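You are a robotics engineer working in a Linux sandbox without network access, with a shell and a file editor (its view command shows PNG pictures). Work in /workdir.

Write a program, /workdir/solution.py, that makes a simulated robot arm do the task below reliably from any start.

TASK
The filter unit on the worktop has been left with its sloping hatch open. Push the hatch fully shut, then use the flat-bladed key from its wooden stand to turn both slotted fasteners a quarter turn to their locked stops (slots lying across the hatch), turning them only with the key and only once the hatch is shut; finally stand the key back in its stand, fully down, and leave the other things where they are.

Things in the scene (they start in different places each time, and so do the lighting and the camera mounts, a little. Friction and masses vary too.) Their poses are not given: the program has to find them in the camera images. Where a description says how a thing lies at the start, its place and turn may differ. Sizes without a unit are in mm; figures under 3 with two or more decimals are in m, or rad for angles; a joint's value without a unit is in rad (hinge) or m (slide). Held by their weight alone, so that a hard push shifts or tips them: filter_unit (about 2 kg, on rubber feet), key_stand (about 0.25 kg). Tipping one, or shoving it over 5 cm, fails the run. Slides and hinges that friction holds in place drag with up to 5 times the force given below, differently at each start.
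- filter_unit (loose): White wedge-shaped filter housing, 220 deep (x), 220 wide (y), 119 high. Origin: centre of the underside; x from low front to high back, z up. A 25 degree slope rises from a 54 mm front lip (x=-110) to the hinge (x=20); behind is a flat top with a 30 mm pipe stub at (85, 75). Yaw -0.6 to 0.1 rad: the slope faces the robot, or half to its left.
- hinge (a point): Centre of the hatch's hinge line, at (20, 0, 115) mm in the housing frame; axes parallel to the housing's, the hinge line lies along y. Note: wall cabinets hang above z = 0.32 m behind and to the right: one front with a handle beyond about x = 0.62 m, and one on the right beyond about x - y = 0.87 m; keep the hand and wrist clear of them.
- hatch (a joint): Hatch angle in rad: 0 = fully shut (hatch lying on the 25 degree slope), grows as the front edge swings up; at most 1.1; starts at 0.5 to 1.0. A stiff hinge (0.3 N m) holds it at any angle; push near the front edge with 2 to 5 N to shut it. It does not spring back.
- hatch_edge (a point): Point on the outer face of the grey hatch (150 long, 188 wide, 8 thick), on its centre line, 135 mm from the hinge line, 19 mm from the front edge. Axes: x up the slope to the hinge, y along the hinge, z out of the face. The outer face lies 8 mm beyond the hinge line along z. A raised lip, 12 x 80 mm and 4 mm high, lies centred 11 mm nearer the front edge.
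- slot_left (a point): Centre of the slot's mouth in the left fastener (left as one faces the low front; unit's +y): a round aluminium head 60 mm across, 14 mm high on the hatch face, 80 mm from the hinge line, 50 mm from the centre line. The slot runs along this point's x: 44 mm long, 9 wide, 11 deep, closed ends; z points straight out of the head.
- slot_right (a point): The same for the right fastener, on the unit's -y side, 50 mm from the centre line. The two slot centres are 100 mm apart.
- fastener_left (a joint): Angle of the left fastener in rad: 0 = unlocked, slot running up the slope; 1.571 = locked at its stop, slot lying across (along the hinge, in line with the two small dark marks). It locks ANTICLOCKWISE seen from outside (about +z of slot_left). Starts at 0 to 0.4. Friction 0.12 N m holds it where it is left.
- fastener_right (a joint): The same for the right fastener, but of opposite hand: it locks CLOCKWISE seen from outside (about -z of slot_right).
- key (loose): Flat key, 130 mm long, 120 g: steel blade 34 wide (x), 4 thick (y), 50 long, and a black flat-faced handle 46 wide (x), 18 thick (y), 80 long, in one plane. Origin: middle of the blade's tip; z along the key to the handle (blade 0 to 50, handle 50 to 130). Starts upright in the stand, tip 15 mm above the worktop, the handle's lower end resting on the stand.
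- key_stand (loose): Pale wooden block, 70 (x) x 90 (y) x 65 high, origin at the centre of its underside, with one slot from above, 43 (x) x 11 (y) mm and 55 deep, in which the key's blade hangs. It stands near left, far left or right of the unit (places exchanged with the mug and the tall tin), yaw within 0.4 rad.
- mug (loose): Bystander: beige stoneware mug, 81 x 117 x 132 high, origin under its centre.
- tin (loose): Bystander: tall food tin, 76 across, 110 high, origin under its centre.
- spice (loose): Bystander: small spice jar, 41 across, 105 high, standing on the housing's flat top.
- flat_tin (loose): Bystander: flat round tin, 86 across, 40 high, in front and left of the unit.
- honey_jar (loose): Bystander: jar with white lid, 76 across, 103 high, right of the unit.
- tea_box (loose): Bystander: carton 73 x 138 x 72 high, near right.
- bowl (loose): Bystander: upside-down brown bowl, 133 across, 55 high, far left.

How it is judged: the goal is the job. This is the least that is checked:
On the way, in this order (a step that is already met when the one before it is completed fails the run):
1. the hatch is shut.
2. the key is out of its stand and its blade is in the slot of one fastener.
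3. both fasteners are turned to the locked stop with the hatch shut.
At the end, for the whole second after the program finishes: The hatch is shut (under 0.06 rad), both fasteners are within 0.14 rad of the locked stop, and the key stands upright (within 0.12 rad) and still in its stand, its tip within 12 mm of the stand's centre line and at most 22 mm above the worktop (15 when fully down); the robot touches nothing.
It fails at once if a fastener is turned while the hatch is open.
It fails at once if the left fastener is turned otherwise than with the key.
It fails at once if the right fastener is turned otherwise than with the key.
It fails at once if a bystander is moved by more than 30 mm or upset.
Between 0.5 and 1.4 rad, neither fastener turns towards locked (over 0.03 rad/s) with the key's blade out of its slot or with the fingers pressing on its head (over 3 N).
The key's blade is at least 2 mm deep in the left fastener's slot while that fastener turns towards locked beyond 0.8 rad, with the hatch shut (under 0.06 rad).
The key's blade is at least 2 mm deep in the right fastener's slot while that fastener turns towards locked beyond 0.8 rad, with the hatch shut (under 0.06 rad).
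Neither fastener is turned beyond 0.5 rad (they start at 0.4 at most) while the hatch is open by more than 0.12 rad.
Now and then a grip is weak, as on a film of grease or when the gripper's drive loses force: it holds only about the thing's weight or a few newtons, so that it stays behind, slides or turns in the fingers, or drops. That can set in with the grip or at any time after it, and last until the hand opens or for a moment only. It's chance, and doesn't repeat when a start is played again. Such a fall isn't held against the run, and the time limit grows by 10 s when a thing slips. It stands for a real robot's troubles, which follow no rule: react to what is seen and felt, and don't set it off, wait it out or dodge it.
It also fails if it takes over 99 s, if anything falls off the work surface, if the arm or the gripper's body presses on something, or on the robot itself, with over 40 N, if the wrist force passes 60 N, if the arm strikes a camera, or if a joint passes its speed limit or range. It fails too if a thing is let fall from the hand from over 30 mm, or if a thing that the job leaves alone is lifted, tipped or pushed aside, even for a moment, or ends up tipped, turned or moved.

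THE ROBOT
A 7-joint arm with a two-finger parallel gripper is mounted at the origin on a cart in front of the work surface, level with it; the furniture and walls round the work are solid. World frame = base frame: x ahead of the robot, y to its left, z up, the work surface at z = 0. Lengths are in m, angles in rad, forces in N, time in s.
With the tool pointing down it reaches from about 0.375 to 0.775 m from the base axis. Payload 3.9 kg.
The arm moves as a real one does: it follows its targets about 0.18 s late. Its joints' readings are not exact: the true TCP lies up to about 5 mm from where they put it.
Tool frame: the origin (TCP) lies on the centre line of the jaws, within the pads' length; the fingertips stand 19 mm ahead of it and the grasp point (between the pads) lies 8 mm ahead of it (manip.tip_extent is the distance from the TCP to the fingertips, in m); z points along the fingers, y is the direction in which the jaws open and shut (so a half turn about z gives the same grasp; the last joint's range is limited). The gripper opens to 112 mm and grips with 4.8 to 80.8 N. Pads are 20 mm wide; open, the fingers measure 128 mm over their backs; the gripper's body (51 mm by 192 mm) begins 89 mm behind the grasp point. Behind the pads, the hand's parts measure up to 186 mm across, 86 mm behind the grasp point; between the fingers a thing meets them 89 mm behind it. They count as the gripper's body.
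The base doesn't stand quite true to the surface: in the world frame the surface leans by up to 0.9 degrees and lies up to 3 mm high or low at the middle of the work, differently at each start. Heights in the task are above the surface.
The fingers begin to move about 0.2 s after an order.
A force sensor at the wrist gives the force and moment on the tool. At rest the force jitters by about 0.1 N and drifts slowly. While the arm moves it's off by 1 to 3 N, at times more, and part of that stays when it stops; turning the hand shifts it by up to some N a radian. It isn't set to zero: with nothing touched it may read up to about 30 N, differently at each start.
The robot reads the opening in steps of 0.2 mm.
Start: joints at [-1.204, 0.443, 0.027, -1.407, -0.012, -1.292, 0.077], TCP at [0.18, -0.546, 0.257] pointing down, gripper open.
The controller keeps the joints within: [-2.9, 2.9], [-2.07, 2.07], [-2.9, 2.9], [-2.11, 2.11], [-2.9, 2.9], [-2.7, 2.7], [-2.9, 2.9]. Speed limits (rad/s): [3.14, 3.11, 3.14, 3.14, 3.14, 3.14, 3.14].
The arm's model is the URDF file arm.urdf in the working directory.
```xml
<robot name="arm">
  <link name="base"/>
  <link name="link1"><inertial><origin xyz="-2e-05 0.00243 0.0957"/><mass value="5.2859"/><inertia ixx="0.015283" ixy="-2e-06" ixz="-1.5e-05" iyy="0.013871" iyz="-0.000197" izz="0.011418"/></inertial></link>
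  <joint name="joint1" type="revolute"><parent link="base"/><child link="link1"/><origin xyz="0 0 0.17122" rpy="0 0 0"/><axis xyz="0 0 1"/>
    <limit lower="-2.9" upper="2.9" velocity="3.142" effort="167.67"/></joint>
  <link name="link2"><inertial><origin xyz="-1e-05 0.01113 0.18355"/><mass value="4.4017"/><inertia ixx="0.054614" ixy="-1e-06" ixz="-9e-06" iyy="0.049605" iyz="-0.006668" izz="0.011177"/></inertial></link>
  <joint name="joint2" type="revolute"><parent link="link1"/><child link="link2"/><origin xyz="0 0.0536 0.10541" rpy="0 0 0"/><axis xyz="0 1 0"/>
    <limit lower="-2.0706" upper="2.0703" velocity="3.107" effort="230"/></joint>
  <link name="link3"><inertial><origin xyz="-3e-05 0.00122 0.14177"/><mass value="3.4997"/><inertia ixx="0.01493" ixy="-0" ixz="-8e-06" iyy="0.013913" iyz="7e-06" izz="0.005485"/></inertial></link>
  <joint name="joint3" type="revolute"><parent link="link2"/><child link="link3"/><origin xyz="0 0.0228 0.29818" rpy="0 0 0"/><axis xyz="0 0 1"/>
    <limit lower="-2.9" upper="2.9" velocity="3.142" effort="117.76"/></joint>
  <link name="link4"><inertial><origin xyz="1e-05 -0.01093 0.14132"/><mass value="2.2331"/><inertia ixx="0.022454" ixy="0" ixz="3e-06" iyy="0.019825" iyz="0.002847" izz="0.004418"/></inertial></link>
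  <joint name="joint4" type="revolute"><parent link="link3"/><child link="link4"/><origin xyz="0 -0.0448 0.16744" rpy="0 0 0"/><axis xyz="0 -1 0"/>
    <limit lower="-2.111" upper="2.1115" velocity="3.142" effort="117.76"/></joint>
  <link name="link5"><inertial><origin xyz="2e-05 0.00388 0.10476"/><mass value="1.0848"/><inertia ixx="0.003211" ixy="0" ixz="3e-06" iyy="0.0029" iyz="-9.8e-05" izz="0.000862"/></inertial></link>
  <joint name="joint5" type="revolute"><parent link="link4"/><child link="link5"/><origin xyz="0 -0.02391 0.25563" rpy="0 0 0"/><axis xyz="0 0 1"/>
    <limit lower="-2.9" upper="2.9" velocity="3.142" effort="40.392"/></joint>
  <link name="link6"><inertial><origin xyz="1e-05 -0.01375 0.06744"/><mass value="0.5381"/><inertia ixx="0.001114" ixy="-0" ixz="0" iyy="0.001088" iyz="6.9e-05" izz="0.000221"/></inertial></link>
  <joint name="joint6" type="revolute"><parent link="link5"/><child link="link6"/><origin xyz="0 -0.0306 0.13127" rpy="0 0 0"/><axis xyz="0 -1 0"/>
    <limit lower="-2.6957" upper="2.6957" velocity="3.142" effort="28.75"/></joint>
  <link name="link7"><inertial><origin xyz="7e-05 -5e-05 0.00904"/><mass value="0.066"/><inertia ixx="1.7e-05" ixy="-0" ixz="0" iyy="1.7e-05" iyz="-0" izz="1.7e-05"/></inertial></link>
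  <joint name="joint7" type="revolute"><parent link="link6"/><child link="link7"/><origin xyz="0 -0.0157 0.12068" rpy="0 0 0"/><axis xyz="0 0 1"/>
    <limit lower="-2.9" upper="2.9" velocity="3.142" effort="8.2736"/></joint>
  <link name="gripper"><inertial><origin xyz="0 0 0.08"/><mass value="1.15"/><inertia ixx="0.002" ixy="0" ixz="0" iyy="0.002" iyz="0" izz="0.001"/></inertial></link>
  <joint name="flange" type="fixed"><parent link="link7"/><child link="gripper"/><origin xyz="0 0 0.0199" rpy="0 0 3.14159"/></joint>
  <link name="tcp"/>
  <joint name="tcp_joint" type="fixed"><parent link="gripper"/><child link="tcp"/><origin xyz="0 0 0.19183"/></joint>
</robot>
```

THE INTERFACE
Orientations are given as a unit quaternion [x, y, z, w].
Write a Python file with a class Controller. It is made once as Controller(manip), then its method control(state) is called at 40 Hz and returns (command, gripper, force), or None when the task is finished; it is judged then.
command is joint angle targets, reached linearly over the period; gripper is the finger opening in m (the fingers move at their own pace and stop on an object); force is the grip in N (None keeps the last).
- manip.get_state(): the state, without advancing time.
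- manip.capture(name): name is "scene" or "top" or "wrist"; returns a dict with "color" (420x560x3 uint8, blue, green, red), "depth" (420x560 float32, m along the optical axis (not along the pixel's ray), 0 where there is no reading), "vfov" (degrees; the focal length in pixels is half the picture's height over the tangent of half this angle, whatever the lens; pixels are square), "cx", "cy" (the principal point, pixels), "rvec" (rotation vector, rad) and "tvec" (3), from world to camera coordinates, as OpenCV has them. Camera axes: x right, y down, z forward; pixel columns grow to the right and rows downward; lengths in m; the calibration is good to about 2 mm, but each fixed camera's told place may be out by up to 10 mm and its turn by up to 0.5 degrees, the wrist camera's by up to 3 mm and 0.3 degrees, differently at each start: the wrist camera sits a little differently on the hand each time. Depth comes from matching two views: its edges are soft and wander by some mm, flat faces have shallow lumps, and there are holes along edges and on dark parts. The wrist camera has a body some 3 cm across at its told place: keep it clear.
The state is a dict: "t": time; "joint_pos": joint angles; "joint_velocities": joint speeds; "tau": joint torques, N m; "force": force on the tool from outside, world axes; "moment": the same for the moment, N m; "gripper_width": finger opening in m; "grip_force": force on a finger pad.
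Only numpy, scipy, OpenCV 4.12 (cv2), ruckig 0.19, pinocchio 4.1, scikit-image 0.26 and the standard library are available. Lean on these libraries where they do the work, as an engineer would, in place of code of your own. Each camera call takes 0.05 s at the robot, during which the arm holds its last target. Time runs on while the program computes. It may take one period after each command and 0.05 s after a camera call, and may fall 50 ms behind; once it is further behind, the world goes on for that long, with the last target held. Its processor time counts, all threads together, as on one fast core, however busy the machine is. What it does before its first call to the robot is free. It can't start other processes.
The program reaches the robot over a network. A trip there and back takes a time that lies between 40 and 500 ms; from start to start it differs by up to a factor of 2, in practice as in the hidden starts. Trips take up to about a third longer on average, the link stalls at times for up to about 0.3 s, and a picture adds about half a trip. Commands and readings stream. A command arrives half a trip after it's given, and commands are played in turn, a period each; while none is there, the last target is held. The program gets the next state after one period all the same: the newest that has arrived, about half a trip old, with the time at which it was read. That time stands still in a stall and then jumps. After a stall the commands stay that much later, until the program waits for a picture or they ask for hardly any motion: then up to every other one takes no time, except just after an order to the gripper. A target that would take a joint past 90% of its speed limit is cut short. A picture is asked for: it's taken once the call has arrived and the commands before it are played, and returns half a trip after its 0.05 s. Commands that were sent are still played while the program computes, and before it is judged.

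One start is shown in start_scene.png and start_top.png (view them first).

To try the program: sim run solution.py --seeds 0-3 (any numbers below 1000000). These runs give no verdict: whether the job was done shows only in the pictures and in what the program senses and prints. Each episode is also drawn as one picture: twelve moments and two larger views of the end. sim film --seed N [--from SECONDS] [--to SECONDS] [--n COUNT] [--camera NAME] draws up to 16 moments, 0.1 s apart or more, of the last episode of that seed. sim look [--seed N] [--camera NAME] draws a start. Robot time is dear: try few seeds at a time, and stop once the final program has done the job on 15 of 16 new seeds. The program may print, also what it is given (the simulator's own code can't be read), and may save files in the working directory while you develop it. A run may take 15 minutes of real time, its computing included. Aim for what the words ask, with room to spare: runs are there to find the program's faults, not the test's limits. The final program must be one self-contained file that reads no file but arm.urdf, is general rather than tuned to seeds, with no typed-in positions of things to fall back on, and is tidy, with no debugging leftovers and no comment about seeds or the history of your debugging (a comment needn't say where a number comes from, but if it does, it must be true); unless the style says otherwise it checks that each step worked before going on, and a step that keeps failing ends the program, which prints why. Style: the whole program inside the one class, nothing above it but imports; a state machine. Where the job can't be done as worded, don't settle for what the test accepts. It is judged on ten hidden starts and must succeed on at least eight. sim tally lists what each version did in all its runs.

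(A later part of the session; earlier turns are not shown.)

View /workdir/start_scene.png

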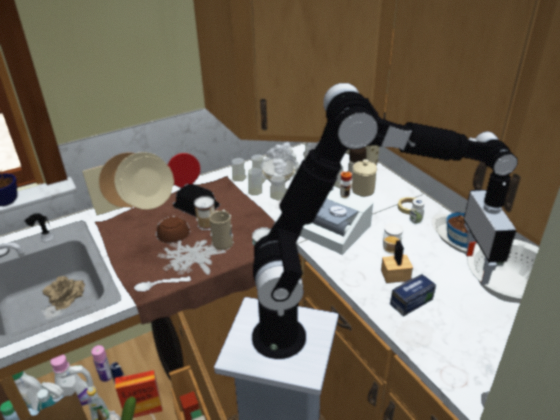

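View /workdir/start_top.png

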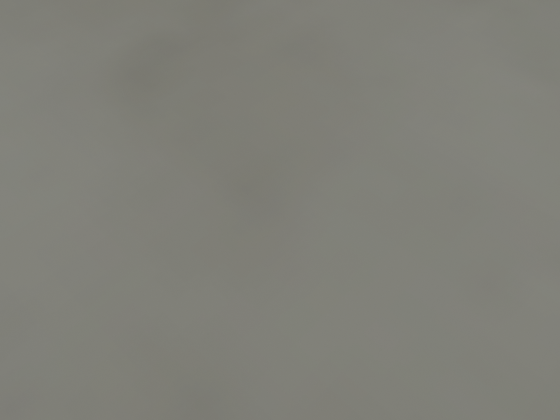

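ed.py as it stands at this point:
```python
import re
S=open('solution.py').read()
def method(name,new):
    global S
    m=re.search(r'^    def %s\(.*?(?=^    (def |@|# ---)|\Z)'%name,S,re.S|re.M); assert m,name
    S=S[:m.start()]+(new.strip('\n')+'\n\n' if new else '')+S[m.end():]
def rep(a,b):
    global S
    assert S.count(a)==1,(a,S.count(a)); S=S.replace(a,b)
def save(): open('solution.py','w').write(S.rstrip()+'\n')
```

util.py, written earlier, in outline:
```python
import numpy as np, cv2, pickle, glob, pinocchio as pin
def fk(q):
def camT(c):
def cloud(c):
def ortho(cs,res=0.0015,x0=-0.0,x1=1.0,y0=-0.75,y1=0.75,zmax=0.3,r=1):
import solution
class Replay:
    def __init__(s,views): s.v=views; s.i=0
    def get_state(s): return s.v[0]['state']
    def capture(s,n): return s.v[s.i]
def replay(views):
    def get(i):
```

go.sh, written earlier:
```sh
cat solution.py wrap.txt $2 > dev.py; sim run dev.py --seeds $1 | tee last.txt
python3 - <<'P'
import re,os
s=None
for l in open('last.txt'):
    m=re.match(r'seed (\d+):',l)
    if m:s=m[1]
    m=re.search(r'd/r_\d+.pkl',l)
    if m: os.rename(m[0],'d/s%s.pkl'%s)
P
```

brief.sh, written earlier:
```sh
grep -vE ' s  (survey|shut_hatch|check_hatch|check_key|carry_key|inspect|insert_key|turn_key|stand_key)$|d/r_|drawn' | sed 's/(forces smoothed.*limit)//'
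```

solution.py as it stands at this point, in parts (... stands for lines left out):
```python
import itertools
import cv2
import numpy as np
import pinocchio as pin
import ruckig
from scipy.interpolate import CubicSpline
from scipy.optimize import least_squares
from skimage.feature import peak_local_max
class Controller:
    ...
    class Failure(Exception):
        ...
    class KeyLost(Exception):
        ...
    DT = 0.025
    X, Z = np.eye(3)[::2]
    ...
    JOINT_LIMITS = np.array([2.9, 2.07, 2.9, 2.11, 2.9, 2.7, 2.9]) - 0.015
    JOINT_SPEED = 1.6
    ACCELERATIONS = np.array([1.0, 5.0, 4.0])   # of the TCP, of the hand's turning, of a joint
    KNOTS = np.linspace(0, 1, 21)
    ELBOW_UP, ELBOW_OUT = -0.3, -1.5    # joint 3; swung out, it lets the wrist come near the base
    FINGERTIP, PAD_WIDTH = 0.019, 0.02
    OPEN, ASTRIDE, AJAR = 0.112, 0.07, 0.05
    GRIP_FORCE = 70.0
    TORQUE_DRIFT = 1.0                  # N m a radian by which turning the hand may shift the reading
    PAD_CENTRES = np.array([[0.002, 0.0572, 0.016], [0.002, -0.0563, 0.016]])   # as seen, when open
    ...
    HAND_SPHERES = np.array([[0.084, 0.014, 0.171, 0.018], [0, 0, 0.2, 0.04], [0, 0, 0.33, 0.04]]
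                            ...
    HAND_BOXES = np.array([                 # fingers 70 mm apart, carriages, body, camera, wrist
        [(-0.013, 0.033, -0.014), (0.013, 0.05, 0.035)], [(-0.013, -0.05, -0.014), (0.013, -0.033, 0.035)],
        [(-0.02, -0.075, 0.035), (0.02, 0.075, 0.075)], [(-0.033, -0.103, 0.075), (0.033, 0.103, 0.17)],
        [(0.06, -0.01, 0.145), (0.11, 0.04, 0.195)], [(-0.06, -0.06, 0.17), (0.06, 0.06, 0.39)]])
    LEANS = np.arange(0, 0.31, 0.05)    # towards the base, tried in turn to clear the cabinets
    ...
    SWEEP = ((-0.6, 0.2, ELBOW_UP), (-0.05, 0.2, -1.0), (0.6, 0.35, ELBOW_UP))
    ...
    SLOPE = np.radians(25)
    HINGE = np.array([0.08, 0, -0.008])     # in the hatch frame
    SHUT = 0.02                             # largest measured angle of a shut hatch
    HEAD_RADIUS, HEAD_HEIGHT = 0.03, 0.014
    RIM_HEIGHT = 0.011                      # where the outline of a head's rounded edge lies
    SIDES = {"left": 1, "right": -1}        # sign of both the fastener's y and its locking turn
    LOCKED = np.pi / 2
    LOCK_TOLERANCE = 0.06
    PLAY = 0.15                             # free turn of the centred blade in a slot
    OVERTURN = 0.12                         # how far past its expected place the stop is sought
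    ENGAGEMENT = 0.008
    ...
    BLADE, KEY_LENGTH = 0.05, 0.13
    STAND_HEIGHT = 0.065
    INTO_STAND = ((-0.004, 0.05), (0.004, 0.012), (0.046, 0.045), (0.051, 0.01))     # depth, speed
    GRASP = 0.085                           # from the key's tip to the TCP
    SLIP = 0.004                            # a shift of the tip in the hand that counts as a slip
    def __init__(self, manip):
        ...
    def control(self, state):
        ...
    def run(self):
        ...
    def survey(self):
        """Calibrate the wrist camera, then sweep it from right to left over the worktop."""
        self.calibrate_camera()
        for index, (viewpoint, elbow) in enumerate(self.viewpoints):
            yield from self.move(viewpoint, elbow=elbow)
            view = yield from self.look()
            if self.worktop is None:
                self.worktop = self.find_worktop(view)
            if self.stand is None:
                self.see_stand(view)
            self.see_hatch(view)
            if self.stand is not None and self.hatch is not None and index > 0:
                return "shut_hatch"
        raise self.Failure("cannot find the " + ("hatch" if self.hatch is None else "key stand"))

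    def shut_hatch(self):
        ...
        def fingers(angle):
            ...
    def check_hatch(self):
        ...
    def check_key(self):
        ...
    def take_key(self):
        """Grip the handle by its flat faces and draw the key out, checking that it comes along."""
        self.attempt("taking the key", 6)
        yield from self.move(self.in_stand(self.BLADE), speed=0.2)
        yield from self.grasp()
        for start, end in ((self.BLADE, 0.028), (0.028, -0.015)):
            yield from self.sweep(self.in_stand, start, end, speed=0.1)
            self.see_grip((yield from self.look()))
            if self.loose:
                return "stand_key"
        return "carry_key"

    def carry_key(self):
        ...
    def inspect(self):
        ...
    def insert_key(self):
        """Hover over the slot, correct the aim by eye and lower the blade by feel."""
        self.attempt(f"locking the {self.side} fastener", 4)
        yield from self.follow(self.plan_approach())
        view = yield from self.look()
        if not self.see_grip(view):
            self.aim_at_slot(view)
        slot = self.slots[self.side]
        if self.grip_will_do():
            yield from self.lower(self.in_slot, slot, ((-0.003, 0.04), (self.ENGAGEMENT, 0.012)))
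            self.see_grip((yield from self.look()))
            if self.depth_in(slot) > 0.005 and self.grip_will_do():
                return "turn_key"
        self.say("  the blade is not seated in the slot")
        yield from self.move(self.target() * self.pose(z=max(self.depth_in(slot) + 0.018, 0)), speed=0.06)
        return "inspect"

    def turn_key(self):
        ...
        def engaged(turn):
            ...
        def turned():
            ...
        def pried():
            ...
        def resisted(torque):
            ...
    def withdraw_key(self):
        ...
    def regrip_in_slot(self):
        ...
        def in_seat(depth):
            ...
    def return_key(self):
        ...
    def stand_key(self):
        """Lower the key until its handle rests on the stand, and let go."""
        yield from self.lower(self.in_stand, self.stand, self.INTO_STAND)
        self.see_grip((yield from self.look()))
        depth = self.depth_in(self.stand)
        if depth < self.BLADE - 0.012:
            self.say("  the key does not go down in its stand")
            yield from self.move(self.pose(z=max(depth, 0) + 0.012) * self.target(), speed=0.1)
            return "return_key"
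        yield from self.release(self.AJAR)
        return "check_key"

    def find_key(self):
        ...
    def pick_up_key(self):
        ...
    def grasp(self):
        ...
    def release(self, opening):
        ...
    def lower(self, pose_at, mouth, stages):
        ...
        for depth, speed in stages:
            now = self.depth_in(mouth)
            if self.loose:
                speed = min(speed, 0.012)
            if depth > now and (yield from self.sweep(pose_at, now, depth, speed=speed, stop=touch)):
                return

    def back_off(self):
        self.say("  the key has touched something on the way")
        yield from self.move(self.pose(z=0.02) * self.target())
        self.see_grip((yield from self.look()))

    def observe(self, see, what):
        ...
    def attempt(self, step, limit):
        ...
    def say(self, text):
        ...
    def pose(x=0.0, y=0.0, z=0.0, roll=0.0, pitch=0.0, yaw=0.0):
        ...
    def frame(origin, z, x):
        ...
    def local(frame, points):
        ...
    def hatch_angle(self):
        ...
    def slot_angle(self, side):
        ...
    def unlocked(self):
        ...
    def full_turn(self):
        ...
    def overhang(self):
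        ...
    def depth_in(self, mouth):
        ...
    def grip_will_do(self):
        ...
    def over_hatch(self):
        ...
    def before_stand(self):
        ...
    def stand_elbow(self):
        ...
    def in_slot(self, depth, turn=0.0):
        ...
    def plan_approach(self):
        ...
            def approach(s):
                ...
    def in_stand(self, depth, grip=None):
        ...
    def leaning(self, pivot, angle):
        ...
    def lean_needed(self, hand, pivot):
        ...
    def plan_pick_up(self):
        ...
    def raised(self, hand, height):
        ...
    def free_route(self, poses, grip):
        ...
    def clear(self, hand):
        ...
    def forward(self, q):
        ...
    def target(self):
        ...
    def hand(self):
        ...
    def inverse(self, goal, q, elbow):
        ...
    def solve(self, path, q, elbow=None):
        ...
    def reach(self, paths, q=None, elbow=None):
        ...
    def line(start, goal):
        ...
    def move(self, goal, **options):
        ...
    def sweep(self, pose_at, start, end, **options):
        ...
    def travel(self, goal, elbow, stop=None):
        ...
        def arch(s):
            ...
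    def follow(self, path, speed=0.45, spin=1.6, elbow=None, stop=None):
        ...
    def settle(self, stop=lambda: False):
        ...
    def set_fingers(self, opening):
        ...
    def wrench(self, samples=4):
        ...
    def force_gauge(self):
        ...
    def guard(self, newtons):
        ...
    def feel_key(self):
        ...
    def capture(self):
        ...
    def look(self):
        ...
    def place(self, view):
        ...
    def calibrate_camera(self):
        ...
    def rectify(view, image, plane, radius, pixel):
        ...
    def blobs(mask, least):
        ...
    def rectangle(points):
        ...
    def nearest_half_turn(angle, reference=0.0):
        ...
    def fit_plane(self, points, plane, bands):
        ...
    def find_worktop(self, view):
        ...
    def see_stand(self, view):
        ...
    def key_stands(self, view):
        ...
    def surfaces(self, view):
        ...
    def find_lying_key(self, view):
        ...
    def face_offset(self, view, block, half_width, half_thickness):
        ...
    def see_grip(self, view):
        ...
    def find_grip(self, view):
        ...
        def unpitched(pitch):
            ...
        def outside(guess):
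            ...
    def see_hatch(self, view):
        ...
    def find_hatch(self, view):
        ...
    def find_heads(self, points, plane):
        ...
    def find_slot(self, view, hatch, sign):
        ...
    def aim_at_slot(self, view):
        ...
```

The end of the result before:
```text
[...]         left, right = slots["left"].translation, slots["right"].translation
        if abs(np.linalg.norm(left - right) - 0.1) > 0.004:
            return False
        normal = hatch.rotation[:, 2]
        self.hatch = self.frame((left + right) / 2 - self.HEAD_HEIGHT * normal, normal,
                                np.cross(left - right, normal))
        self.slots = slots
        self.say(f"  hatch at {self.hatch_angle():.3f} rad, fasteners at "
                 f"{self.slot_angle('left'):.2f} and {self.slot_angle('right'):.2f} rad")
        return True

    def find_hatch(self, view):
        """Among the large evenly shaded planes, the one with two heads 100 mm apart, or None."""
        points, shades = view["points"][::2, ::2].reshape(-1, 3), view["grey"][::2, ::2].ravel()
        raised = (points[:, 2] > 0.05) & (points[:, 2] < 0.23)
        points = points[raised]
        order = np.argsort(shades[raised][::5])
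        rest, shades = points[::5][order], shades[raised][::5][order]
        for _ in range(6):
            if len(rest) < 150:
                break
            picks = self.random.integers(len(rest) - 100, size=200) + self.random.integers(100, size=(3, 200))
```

```bash
cd /workdir; cat > e10.py <<'E'
from ed import *
rep('''then sweep it from right to left over the worktop."""''','''then sweep it over the worktop until unit and stand are found."""''')
rep('''enumerate(self.viewpoints):
''','''enumerate(self.viewpoints + self.viewpoints[1::-1]):
            if index == len(self.viewpoints):
                self.opening = 0.0      # on the way back, uncover what the open fingers hid
''')
rep('''        yield from self.move(self.in_stand(self.BLADE), speed=0.2)
''','''        yield from self.duck()
        yield from self.move(self.in_stand(self.BLADE), speed=0.2)
''')
rep('''        yield from self.release(self.AJAR)
''','''        yield from self.release(self.AJAR)
        yield from self.duck()
''')
rep('''    def back_off(self):''','''    def duck(self):
        """Keep the empty hand low on its way to or from a stand that is near a wall cabinet."""
        at_key = self.in_stand(self.BLADE)
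        if not self.clear(at_key * self.pose(x=-0.03, z=0.05)):
            yield from self.move(at_key * self.pose(x=-0.08, z=0.028), speed=0.2)

    def back_off(self):''')
rep('''the blade is not seated in the slot")''','''the blade is not seated in the slot")''')
save()
E
python3 e10.py; sed -i 's/worst>0.012/worst>0.008/' mc.py; for i in 1 2 3; do OMP_NUM_THREADS=1 python3 mc.py $i > mc$i.txt 2>&1 & done; wait; cat mc?.txt | sed 's/: hatch shut.*stand / /' | cut -c1-150; sed -i 's/|stand_key)/|stand_key|withdraw_key)/' brief.sh; sim run solution.py --seeds 1000-1007 | tee f1.txt | bash brief.sh
```

```text
[ 0.55  0.09 -0.76] [ 0.47 -0.31] 0.27 done 0.014 take_key
[ 0.6  -0.1   0.09] [ 0.47 -0.33] -0.56 done 0.008 take_key
[ 0.56 -0.07 -0.78] [ 0.5  -0.32] 0.33 done 0.017 take_key
[ 0.61  0.06 -0.89] [0.5  0.35] 0.22 done 0.008 inspect
[ 0.58 -0.04 -0.23] [ 0.37 -0.41] 0.39 done 0.01 take_key
Counter({(0, 0): 154, 'done': 90, (0.06, 0): 15, (0, 3): 8, (-0.18, 0): 1, (-0.06, 0): 1, (0.06, 3): 1})
[ 0.49 -0.09 -0.89] [ 0.5 -0.3] -0.59 done 0.009 stand_key
[ 0.58 -0.11 -0.79] [ 0.43 -0.37] 0.25 done 0.016 take_key
[ 0.51 -0.13 -0.48] [ 0.4  -0.39] 0.18 done 0.011 take_key
[ 0.61 -0.12 -0.43] [ 0.46 -0.37] 0.48 done 0.02 take_key
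[ 0.59  0.02 -0.9 ] [ 0.39 -0.4 ] 0.27 done 0.014 take_key
Counter({(0, 0): 153, 'done': 90, (0.06, 0): 14, (0, 3): 9, (-0.06, 0): 2, (0.12, 0): 1, (-0.12, 0): 1})
[ 0.55  0.06 -0.26] [ 0.48 -0.32] 0.13 done 0.014 take_key
[ 0.51 -0.04 -0.33] [ 0.47 -0.36] 0.26 done 0.012 take_key
[ 0.5   0.07 -0.43] [ 0.35 -0.17] -0.51 giving up in check_key: the arm cannot reach [ 0.268 -0.137  0.22 ] -0.003 survey
[ 0.55  0.09 -0.54] [ 0.46 -0.37] -0.49 done 0.011 take_key
Counter({(0, 0): 150, 'done': 89, (0.06, 0): 13, (0, 3): 9, (0.06, 3): 2, (-0.06, 0): 2, (0.12, 0): 2, 'givi': 1})
seed 1000: stopped at 53.78 s: the arm or the gripper's body pressed on something with over 40 N (gripper body/arm wrist3 on wall_cabinet_c19) (53.78 s)
  peaks : {'wrist_N': 43.77, 'joint_speed': 0.49}
  printed:
      1.9 s    hatch at 0.720 rad, fasteners at 0.06 and 0.10 rad
      3.8 s    hatch at 0.720 rad, fasteners at 0.06 and 0.11 rad
     10.8 s    hatch at -0.001 rad, fasteners at 0.05 and 0.09 rad
     13.4 s  take_key
     21.3 s    hatch at -0.001 rad, fasteners at 0.05 and 0.09 rad
     32.8 s    hatch at -0.001 rad, fasteners at 1.58 and 0.09 rad
     43.9 s    hatch at -0.000 rad, fasteners at 1.58 and 1.57 rad
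     43.9 s  return_key
seed 1001: ran (55.0 s)
  peaks : {'wrist_N': 18.86, 'joint_speed': 0.49}
  printed:
      4.1 s    hatch at 0.965 rad, fasteners at 0.20 and 0.06 rad
     11.5 s    hatch at -0.001 rad, fasteners at 0.15 and 0.06 rad
     13.8 s  take_key
     21.0 s    hatch at -0.000 rad, fasteners at 0.16 and 0.06 rad
     31.9 s    hatch at -0.001 rad, fasteners at 1.58 and 0.06 rad
     43.5 s    hatch at -0.001 rad, fasteners at 1.58 and 1.58 rad
     43.5 s  return_key
     53.5 s  done: hatch shut, both fasteners locked, key in its stand
seed 1002: ran (55.06 s)
  peaks : {'wrist_N': 19.56, 'joint_speed': 0.5}
  printed:
      3.8 s    hatch at 0.853 rad, fasteners at 0.07 and 0.30 rad
     10.9 s    hatch at -0.001 rad, fasteners at 0.06 and 0.29 rad
     13.5 s  take_key
     20.7 s    hatch at -0.001 rad, fasteners at 0.06 and 0.29 rad
     32.1 s    hatch at -0.001 rad, fasteners at 1.59 and 0.29 rad
     43.1 s    hatch at -0.002 rad, fasteners at 1.58 and 1.58 rad
     43.1 s  return_key
     53.5 s  done: hatch shut, both fasteners locked, key in its stand
seed 1003: ran (53.49 s)
  peaks : {'wrist_N': 19.19, 'joint_speed': 0.48}
  printed:
      3.8 s    hatch at 0.735 rad, fasteners at 0.40 and 0.37 rad
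     10.6 s    hatch at 0.002 rad, fasteners at 0.40 and 0.37 rad
     12.8 s  take_key
     19.8 s    hatch at 0.001 rad, fasteners at 0.40 and 0.37 rad
     31.0 s    hatch at 0.002 rad, fasteners at 1.58 and 0.37 rad
     41.8 s    hatch at 0.002 rad, fasteners at 1.57 and 1.57 rad
     41.8 s  return_key
     52.0 s  done: hatch shut, both fasteners locked, key in its stand
seed 1004: ran (54.29 s)
  peaks : {'wrist_N': 18.62, 'joint_speed': 0.48}
  printed:
      3.9 s    hatch at 0.499 rad, fasteners at 0.32 and 0.13 rad
     10.7 s    hatch at 0.000 rad, fasteners at 0.31 and 0.11 rad
     12.8 s  take_key
     20.1 s    hatch at -0.001 rad, fasteners at 0.31 and 0.11 rad
     31.3 s    hatch at 0.000 rad, fasteners at 1.57 and 0.11 rad
     42.8 s    hatch at 0.001 rad, fasteners at 1.57 and 1.58 rad
     42.8 s  return_key
     52.7 s  done: hatch shut, both fasteners locked, key in its stand
seed 1005: ran (55.52 s)
  peaks : {'wrist_N': 20.76, 'joint_speed': 0.49}
  printed:
      4.0 s    hatch at 0.575 rad, fasteners at 0.36 and 0.06 rad
     11.2 s    hatch at 0.000 rad, fasteners at 0.35 and 0.05 rad
     13.6 s  take_key
     20.9 s    hatch at -0.001 rad, fasteners at 0.35 and 0.05 rad
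     32.2 s    hatch at -0.001 rad, fasteners at 1.58 and 0.05 rad
     43.6 s    hatch at -0.000 rad, fasteners at 1.58 and 1.58 rad
     43.6 s  return_key
     54.0 s  done: hatch shut, both fasteners locked, key in its stand
seed 1006: ran (54.8 s)
  peaks : {'wrist_N': 18.82, 'joint_speed': 0.49}
  printed:
      3.9 s    hatch at 0.643 rad, fasteners at 0.08 and 0.13 rad
     11.1 s    hatch at -0.002 rad, fasteners at 0.07 and 0.12 rad
     13.5 s  take_key
     20.7 s    hatch at -0.002 rad, fasteners at 0.08 and 0.12 rad
     32.3 s    hatch at -0.001 rad, fasteners at 1.58 and 0.12 rad
     43.3 s    hatch at -0.001 rad, fasteners at 1.58 and 1.58 rad
     43.3 s  return_key
     53.3 s  done: hatch shut, both fasteners locked, key in its stand
seed 1007: ran (55.84 s)
  peaks : {'wrist_N': 18.56, 'joint_speed': 0.5}
  printed:
      3.8 s    hatch at 0.587 rad, fasteners at 0.26 and 0.27 rad
     10.8 s    hatch at -0.000 rad, fasteners at 0.25 and 0.26 rad
     13.3 s  take_key
     21.4 s    hatch at 0.000 rad, fasteners at 0.25 and 0.26 rad
     32.6 s    hatch at 0.000 rad, fasteners at 1.58 and 0.26 rad
     43.4 s    hatch at 0.001 rad, fasteners at 1.57 and 1.57 rad
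     43.4 s  return_key
     54.4 s  done: hatch shut, both fasteners locked, key in its stand
8 run
```

```bash
cd /workdir; sed -n 20,30p f1.txt; f=$(sim film --seed 1000 --from 47 --to 53.78 --n 9 | cut -d' ' -f2); cp $f m3.png; f=$(sim film --seed 1000 --from 47 --to 53.78 --n 9 --camera wrist| cut -d' ' -f2); cp $f m4.png; bash go.sh 1000 | head -3; python3 show.py 1000
```

View /workdir/m3.png

View /workdir/m2.png

```text
     32.8 s  insert_key
     36.5 s  turn_key
     40.7 s  withdraw_key
     41.7 s  inspect
     43.9 s    hatch at -0.000 rad, fasteners at 1.58 and 1.57 rad
     43.9 s  return_key
     47.9 s  stand_key
     53.1 s  check_key
seed 1001: ran (55.0 s)
  peaks (forces smoothed over 0.04 s; joint_speed as a share of its limit): {'wrist_N': 18.86, 'joint_speed': 0.49}
  printed:
seed 1000: stopped at 53.78 s: the arm or the gripper's body pressed on something with over 40 N (gripper body/arm wrist3 on wall_cabinet_c19) (53.78 s)
  peaks (forces smoothed over 0.04 s; joint_speed as a share of its limit): {'wrist_N': 43.77, 'joint_speed': 0.49}
  printed:
Traceback (most recent call last):
  File "/workdir/show.py", line 3, in <module>
    d=pickle.load(open('d/s%s.pkl'%sys.argv[1],'rb'))
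                  ~~~~^^^^^^^^^^^^^^^^^^^^^^^^^^^^^^
FileNotFoundError: [Errno 2] No such file or directory: 'd/s1000.pkl'
```

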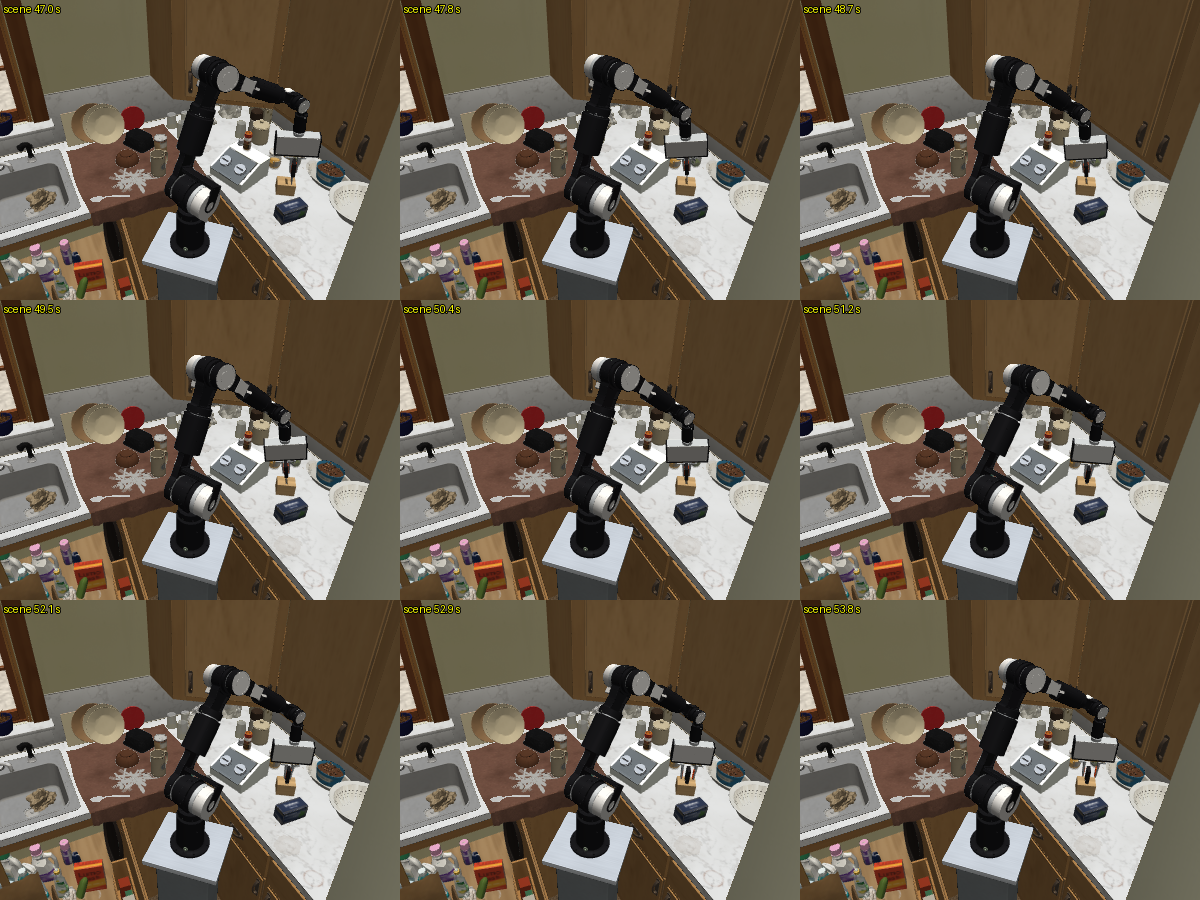

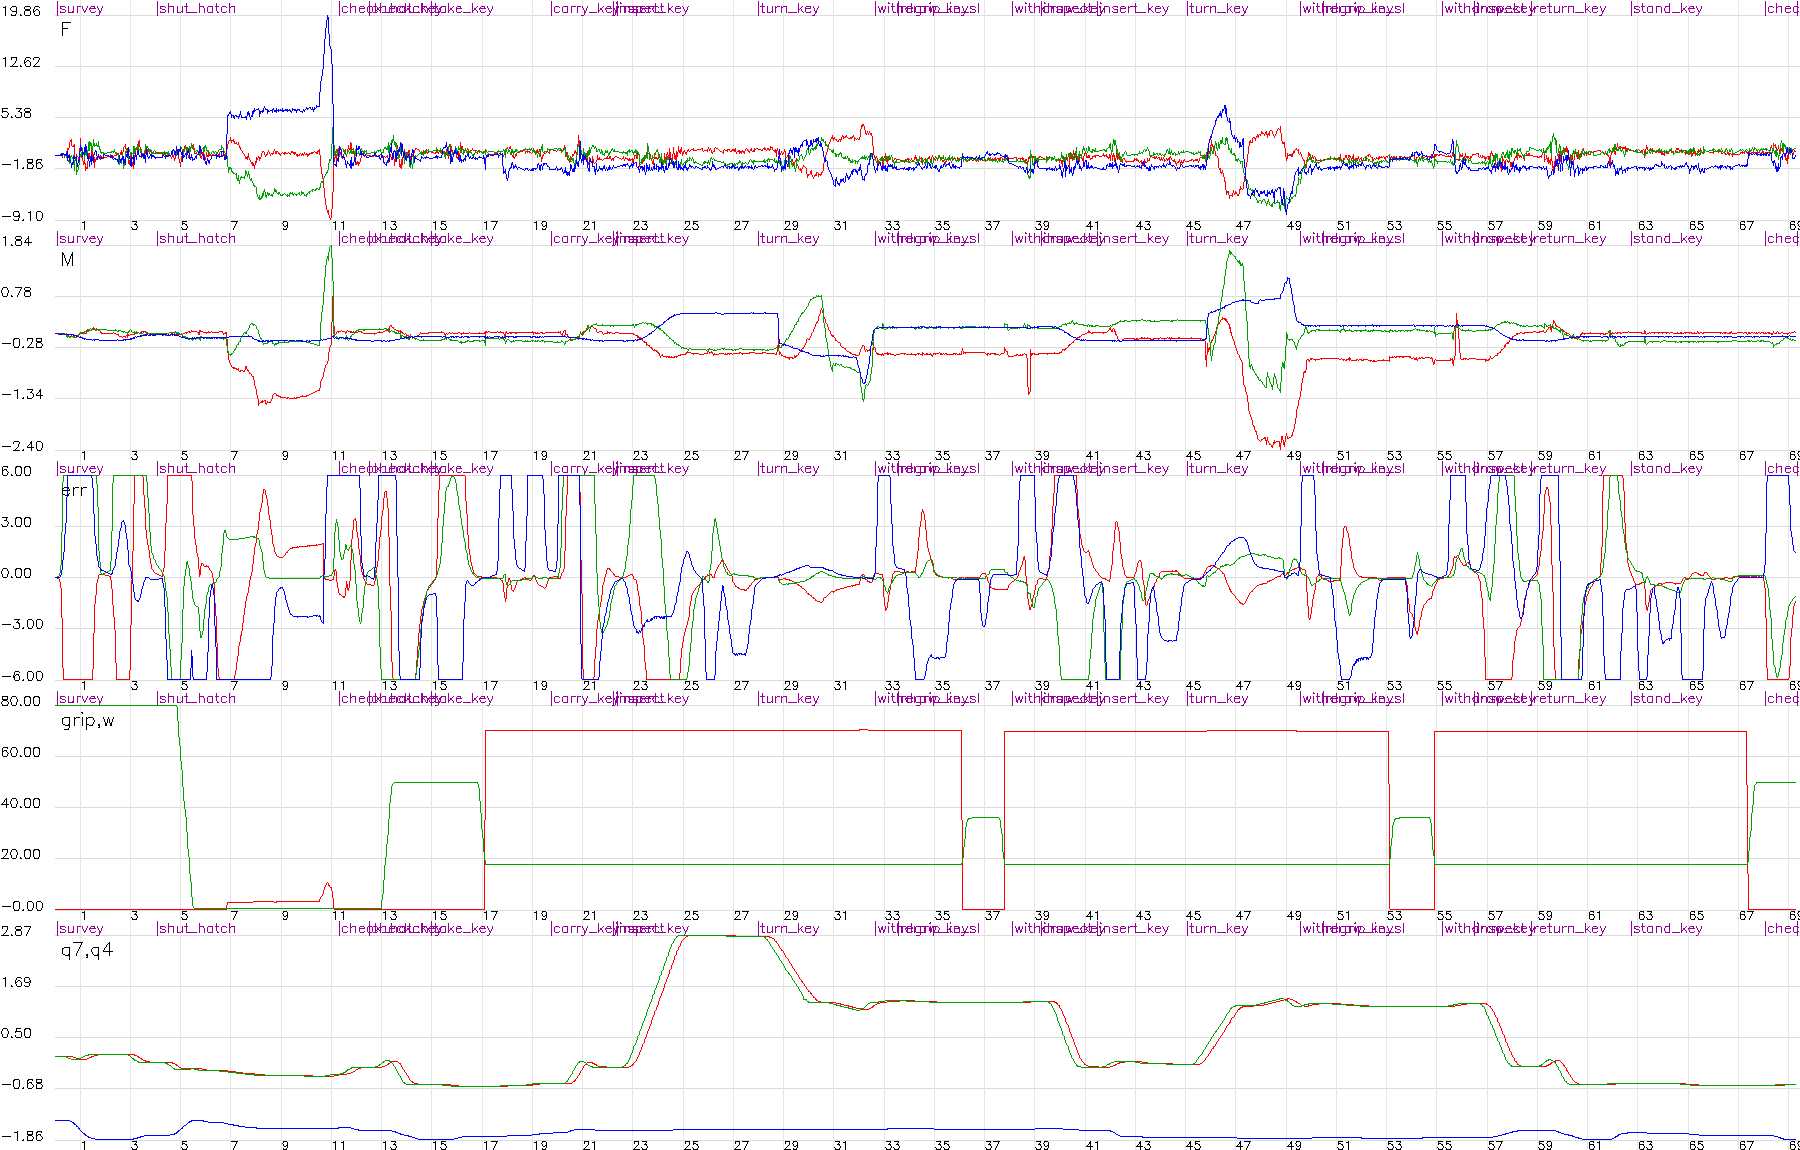

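```bash
cd /workdir; cat > inj3.txt <<'E'
    def shut_hatch(s):
        print(s.stand.translation, pin.rpy.matrixToRpy(s.stand.rotation)); v=s.manip.capture('scene'); s._views.append(dict(v,state=s.state,name='scene')); raise s.Failure('probe'); yield
E
bash go.sh 1000 inj3.txt | grep '\['; cat > t6.py <<'E'
from util import *
d=pickle.load(open('d/s1000.pkl','rb')); c,get=replay(d['views']); c.see_stand(get(1))
a=c.in_stand(.051); b=c.before_stand(); print(sp(a),sp(b),np.linalg.norm((a.translation-b.translation)[:2]),c.clear(a*c.pose(x=-.03,z=.05)),sp(c.in_stand(-.015)))
def pr(h):
    x,y,z=c.local(h.inverse(),c.HAND_SPHERES[:,:3]).T; r=c.HAND_SPHERES[:,3]; k=(x-y+(c.HAND_SPHERES[:,2]==.165)).argmax(); print(sp(h),'body',(x-y)[k].round(3),z[k].round(3),y[k].round(3),'cam',(x-y+1.41*r)[0].round(3),(z+r)[0].round(3))
for s in np.linspace(0,1,6): pr(c.line(a,b)(s))
pr(c.in_stand(-.015))
# gripper body extent, from the scene camera
for f in sorted(glob.glob('d/p1*'))+[0]:
  for v in ([pickle.load(open(f,'rb'))[k] for k in(4,)] if f else [d['views'][-1]]):
    H=c.forward(v['state']['joint_pos']); P=c.local(H,cloud(v)[v['depth']>0]); P=P[(abs(P[:,0])<.06)&(abs(P[:,1])<.15)&(P[:,2]>0)&(P[:,2]<.26)]; W=P[abs(P[:,1])>.06]
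    print(np.percentile(P[:,1],[.5,99.5]),np.percentile(W[:,2],[1,99]))
E
python3 t6.py
```

```text
    [ 0.4776921  -0.34655698  0.06923623] [-0.01736496 -0.00933186  0.18483311]
[ 477.3 -346.   103.2][-0.017 -0.009  0.185] [ 387.5 -363.2  220.6][-0.054 -0.044  0.186] 0.09138350686581426 True [ 458.  -331.6  165.9][-0.201 -0.18   0.202]
[ 477.3 -346.   103.2][-0.017 -0.009  0.185] body 0.951 0.27 -0.433 cam 0.895 0.293
[ 459.3 -349.5  126.7][-0.025 -0.016  0.185] body 0.935 0.294 -0.436 cam 0.878 0.317
[ 441.4 -352.9  150.2][-0.032 -0.023  0.185] body 0.918 0.319 -0.438 cam 0.861 0.341
[ 423.4 -356.3  173.6][-0.039 -0.03   0.185] body 0.901 0.343 -0.44 cam 0.844 0.364
[ 405.5 -359.7  197.1][-0.046 -0.037  0.186] body 0.884 0.367 -0.443 cam 0.827 0.388
[ 387.5 -363.2  220.6][-0.054 -0.044  0.186] body 0.867 0.391 -0.445 cam 0.81 0.412
[ 458.  -331.6  165.9][-0.201 -0.18   0.202] body 0.856 0.348 -0.393 cam 0.8 0.361
[-0.0895  0.1081] [0.03   0.1835]
[-0.1083  0.0875] [0.0236 0.2043]
[-0.1026  0.0929] [0.0208 0.1993]
[-0.102  0.091] [0.0273 0.2058]
```

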